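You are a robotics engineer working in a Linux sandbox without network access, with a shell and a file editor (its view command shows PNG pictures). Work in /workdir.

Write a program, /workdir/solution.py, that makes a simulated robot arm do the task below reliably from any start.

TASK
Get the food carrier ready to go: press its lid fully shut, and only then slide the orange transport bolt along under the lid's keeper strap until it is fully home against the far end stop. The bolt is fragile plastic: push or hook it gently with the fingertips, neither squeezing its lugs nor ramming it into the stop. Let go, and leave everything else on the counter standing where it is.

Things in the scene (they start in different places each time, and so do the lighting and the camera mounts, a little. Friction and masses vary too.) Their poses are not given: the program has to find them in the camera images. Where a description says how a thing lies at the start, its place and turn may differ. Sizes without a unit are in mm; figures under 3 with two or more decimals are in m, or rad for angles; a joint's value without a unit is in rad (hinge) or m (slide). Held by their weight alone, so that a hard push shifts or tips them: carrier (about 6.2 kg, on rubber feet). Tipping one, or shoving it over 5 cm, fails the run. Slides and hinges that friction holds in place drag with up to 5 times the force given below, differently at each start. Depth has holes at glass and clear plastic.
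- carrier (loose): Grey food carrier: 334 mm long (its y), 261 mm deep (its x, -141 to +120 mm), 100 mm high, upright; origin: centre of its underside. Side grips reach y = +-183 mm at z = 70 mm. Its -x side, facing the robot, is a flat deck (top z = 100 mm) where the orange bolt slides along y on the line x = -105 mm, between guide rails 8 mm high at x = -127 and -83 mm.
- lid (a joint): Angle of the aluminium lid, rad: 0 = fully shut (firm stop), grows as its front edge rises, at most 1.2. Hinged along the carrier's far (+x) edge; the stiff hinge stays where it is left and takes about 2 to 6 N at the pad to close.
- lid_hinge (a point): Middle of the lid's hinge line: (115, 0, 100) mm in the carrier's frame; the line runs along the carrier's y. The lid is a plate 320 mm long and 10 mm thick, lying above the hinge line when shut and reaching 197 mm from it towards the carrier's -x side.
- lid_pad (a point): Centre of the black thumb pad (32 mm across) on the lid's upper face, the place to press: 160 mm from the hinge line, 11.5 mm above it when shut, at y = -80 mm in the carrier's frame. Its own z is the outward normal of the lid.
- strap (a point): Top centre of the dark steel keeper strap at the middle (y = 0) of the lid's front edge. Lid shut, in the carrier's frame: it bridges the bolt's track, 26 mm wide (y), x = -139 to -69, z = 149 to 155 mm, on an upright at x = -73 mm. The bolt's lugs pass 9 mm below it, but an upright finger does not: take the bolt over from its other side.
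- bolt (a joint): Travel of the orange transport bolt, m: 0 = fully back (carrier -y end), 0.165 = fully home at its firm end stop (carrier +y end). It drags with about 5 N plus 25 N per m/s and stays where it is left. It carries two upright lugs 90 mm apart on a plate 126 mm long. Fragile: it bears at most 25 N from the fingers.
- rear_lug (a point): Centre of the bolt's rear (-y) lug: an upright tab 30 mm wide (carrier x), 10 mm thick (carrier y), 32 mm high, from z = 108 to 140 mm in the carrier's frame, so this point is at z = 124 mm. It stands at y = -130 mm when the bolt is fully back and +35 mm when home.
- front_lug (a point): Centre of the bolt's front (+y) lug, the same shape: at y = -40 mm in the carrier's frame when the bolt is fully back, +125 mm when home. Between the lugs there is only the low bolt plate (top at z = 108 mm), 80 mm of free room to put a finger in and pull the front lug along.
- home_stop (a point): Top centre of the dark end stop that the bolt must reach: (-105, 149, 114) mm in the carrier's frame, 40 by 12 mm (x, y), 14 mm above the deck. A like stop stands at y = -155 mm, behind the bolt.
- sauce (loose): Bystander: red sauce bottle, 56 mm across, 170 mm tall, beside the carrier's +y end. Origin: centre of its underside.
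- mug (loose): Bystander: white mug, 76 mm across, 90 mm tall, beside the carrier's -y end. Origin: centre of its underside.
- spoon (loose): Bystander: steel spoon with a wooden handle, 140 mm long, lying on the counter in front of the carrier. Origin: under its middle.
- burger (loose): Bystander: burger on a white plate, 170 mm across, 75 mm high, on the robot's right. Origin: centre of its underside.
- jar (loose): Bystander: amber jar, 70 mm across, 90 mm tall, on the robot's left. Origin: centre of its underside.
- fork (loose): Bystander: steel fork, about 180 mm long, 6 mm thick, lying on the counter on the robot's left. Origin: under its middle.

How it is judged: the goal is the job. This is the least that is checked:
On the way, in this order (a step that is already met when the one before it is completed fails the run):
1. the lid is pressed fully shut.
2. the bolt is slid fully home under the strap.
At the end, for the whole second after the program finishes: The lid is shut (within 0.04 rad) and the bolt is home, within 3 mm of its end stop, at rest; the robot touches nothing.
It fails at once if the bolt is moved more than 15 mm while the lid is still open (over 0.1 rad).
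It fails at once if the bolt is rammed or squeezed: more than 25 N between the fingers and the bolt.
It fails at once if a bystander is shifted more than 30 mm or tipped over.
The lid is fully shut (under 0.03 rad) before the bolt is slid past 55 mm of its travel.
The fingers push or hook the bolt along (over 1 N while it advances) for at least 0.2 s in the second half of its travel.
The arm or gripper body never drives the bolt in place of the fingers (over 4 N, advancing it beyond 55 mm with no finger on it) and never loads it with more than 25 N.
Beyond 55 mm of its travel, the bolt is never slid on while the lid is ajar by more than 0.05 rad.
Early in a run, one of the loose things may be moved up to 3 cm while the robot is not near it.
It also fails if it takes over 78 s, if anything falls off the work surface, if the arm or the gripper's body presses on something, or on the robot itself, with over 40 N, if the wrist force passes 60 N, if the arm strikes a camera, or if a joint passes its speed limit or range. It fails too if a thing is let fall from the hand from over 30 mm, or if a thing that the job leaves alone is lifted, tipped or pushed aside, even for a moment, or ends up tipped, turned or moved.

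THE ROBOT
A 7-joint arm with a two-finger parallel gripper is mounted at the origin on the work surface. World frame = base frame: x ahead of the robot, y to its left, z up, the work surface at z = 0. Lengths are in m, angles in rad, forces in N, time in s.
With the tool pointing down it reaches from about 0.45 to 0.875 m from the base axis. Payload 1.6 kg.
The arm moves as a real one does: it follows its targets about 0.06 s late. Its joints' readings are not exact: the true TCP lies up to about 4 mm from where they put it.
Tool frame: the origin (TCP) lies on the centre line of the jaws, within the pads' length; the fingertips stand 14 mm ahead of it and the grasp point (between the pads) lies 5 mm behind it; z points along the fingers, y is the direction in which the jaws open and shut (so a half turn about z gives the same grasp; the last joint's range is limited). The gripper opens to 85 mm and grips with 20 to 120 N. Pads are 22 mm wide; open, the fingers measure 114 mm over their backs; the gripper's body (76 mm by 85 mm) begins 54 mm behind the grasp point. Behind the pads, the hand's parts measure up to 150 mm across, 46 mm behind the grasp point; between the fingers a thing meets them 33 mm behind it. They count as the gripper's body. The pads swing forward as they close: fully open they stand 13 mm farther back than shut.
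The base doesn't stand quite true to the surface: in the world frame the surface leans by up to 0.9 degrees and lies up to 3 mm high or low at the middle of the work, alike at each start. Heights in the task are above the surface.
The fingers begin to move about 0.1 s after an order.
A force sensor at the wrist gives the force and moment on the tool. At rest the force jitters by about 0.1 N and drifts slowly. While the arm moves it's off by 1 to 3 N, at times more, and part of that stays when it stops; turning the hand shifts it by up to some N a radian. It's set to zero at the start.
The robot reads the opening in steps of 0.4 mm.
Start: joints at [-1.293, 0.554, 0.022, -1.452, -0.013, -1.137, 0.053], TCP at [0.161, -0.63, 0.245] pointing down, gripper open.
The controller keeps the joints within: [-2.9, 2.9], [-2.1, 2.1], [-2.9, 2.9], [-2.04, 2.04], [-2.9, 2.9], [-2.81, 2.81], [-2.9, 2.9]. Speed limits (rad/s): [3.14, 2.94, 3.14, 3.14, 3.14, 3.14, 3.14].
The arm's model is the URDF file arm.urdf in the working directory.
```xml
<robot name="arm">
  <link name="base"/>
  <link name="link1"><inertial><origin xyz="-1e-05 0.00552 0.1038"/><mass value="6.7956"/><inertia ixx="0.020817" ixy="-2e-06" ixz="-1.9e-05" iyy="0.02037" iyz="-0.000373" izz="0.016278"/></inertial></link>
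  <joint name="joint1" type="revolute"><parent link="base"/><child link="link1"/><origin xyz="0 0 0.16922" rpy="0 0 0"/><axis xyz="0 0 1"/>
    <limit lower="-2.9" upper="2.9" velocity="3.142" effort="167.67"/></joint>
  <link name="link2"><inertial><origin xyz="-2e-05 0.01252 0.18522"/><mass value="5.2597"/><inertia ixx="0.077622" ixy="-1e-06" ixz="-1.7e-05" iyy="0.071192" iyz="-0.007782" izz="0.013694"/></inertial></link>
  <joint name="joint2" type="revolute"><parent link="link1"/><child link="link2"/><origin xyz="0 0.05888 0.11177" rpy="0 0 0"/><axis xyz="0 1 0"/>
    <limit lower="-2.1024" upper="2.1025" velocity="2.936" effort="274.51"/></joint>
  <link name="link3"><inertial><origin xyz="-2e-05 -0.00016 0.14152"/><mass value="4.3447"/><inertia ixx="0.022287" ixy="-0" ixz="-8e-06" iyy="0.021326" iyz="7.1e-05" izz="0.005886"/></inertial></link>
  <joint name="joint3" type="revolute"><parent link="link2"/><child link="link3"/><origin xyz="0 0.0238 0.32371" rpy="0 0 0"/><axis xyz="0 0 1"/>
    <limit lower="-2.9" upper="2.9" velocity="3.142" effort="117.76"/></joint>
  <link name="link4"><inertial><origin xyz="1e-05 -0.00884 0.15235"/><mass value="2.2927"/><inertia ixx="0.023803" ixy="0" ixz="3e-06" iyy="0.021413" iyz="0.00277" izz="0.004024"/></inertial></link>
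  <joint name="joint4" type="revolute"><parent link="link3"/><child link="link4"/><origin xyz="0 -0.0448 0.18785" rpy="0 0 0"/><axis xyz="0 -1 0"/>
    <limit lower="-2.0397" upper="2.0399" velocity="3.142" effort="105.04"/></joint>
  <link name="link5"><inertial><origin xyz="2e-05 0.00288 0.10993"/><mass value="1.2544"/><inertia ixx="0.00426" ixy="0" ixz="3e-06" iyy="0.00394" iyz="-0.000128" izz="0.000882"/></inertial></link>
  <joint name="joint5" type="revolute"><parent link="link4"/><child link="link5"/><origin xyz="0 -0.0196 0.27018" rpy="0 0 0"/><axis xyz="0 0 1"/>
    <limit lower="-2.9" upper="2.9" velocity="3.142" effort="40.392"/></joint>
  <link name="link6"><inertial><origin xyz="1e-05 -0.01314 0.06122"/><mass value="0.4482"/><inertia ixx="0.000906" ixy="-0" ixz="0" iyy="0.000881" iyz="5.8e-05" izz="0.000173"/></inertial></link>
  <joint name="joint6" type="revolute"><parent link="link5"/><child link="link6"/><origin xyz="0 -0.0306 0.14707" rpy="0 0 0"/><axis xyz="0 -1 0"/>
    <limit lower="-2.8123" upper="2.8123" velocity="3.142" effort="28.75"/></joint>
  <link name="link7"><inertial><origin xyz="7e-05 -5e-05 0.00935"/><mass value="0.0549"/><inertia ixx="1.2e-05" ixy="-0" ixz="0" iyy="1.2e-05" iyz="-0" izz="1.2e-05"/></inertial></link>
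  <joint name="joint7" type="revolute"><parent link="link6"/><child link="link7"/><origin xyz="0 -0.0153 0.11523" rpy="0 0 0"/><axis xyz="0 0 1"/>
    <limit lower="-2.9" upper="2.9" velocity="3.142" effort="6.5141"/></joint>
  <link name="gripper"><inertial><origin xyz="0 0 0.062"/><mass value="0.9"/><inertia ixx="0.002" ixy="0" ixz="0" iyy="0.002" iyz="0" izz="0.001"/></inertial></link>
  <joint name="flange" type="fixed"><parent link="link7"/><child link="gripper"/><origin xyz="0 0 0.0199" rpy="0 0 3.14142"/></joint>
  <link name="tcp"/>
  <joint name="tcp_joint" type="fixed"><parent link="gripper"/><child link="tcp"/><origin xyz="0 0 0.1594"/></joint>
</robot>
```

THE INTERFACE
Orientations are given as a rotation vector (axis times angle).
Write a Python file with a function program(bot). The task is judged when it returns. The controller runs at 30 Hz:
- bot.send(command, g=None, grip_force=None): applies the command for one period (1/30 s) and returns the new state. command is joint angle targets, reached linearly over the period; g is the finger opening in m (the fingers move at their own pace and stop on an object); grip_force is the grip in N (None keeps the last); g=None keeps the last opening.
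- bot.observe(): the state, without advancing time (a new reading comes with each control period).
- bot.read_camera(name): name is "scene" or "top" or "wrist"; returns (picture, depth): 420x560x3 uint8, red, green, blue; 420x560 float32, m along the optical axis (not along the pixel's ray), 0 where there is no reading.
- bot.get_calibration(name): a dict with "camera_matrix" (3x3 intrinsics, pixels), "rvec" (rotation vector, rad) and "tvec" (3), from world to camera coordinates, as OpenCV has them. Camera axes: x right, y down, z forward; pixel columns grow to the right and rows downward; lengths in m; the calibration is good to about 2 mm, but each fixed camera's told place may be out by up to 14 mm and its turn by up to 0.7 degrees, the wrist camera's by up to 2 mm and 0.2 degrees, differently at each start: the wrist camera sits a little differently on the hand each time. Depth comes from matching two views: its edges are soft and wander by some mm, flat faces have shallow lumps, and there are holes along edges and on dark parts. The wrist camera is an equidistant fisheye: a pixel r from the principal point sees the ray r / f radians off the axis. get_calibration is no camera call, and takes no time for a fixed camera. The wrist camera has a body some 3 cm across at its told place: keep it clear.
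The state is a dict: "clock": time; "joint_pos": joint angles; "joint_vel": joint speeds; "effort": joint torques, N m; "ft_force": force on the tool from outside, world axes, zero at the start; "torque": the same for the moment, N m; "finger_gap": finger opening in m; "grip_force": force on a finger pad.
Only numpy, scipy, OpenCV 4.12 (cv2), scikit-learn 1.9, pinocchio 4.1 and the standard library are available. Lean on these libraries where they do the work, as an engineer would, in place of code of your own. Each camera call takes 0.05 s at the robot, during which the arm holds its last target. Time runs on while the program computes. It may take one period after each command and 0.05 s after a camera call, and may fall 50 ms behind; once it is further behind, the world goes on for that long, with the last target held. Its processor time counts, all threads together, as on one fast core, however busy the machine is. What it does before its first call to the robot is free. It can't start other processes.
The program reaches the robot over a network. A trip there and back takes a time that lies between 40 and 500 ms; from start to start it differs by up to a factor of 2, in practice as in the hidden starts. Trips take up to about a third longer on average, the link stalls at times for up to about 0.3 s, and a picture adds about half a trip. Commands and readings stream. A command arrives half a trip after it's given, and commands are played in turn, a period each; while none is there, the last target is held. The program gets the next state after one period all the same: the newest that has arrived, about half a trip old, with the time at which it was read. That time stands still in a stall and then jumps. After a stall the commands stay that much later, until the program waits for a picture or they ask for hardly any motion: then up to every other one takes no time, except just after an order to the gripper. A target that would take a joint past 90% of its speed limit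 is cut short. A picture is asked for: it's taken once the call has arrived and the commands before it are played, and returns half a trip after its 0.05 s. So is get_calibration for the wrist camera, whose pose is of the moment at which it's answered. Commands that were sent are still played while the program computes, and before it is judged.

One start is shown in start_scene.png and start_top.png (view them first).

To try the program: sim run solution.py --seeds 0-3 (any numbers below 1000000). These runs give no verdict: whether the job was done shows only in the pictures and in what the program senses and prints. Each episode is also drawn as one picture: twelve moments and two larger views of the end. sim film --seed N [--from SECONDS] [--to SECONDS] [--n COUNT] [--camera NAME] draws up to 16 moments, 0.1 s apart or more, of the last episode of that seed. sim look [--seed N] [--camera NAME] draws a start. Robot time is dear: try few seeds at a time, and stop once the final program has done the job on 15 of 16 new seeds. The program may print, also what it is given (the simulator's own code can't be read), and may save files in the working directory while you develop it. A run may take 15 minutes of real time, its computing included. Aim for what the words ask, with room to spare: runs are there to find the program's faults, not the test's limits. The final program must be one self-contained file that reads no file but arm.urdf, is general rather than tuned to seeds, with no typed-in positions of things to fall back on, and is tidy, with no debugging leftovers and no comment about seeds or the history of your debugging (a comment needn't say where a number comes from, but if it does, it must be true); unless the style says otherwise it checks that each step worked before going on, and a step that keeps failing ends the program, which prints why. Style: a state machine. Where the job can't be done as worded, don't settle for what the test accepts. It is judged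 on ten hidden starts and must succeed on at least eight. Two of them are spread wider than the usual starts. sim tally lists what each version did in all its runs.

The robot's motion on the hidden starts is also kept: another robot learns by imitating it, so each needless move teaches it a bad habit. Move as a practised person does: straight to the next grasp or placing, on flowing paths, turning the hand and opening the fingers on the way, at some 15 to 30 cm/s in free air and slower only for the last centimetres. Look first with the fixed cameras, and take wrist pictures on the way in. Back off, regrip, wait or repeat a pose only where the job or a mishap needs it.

View /workdir/start_scene.png

View /workdir/start_top.png

```bash
cd /workdir; ls -la; sim --help; sim run --help; sim look --help; sim film --help; nproc; python3 -c "import matplotlib; print('mpl')"
```

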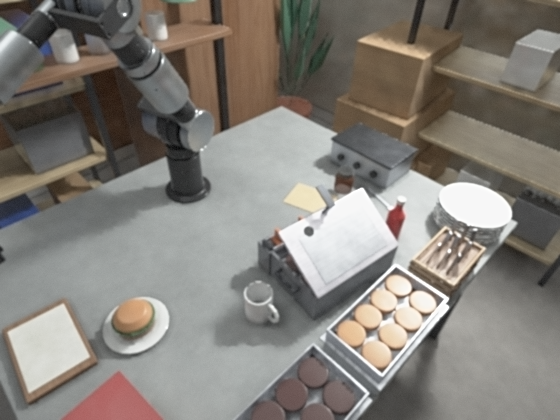

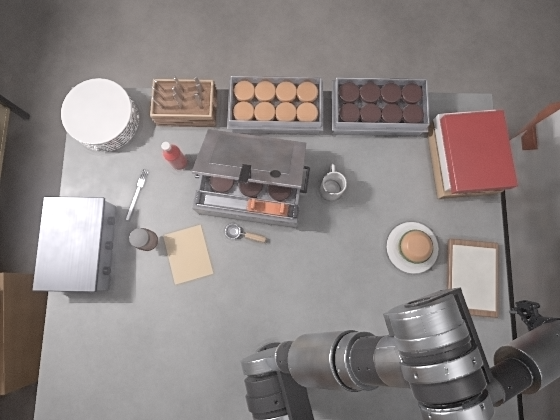

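```text
total 628
drwxr-xr-x  3 agent agent   4096 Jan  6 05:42 .
drwxr-xr-x 23 root  root    4096 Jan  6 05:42 ..
-rw-r--r--  1 agent agent   3477 Jan  1  1970 arm.urdf
drwxr-xr-x  2 agent agent   4096 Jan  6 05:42 pics
-rw-r--r--  1 agent agent 324331 Jan  1  1970 start_scene.png
-rw-r--r--  1 agent agent 297049 Jan  1  1970 start_top.png
usage: sim [-h] {run,look,film,tally} ...

positional arguments:
  {run,look,film,tally}

options:
  -h, --help            show this help message and exit
usage: sim run [-h] [--seeds SEEDS] [--film] program

positional arguments:
  program

options:
  -h, --help     show this help message and exit
  --seeds SEEDS
  --film
usage: sim look [-h] [--seed SEED] [--camera CAMERA]

options:
  -h, --help       show this help message and exit
  --seed SEED
  --camera CAMERA
usage: sim film [-h] [--seed SEED] [--from START] [--to STOP] [--n N]
                [--camera CAMERA]

options:
  -h, --help       show this help message and exit
  --seed SEED
  --from START
  --to STOP
  --n N
  --camera CAMERA
4
Traceback (most recent call last):
  File "<string>", line 1, in <module>
    import matplotlib; print('mpl')
    ^^^^^^^^^^^^^^^^^
ModuleNotFoundError: No module named 'matplotlib'
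```

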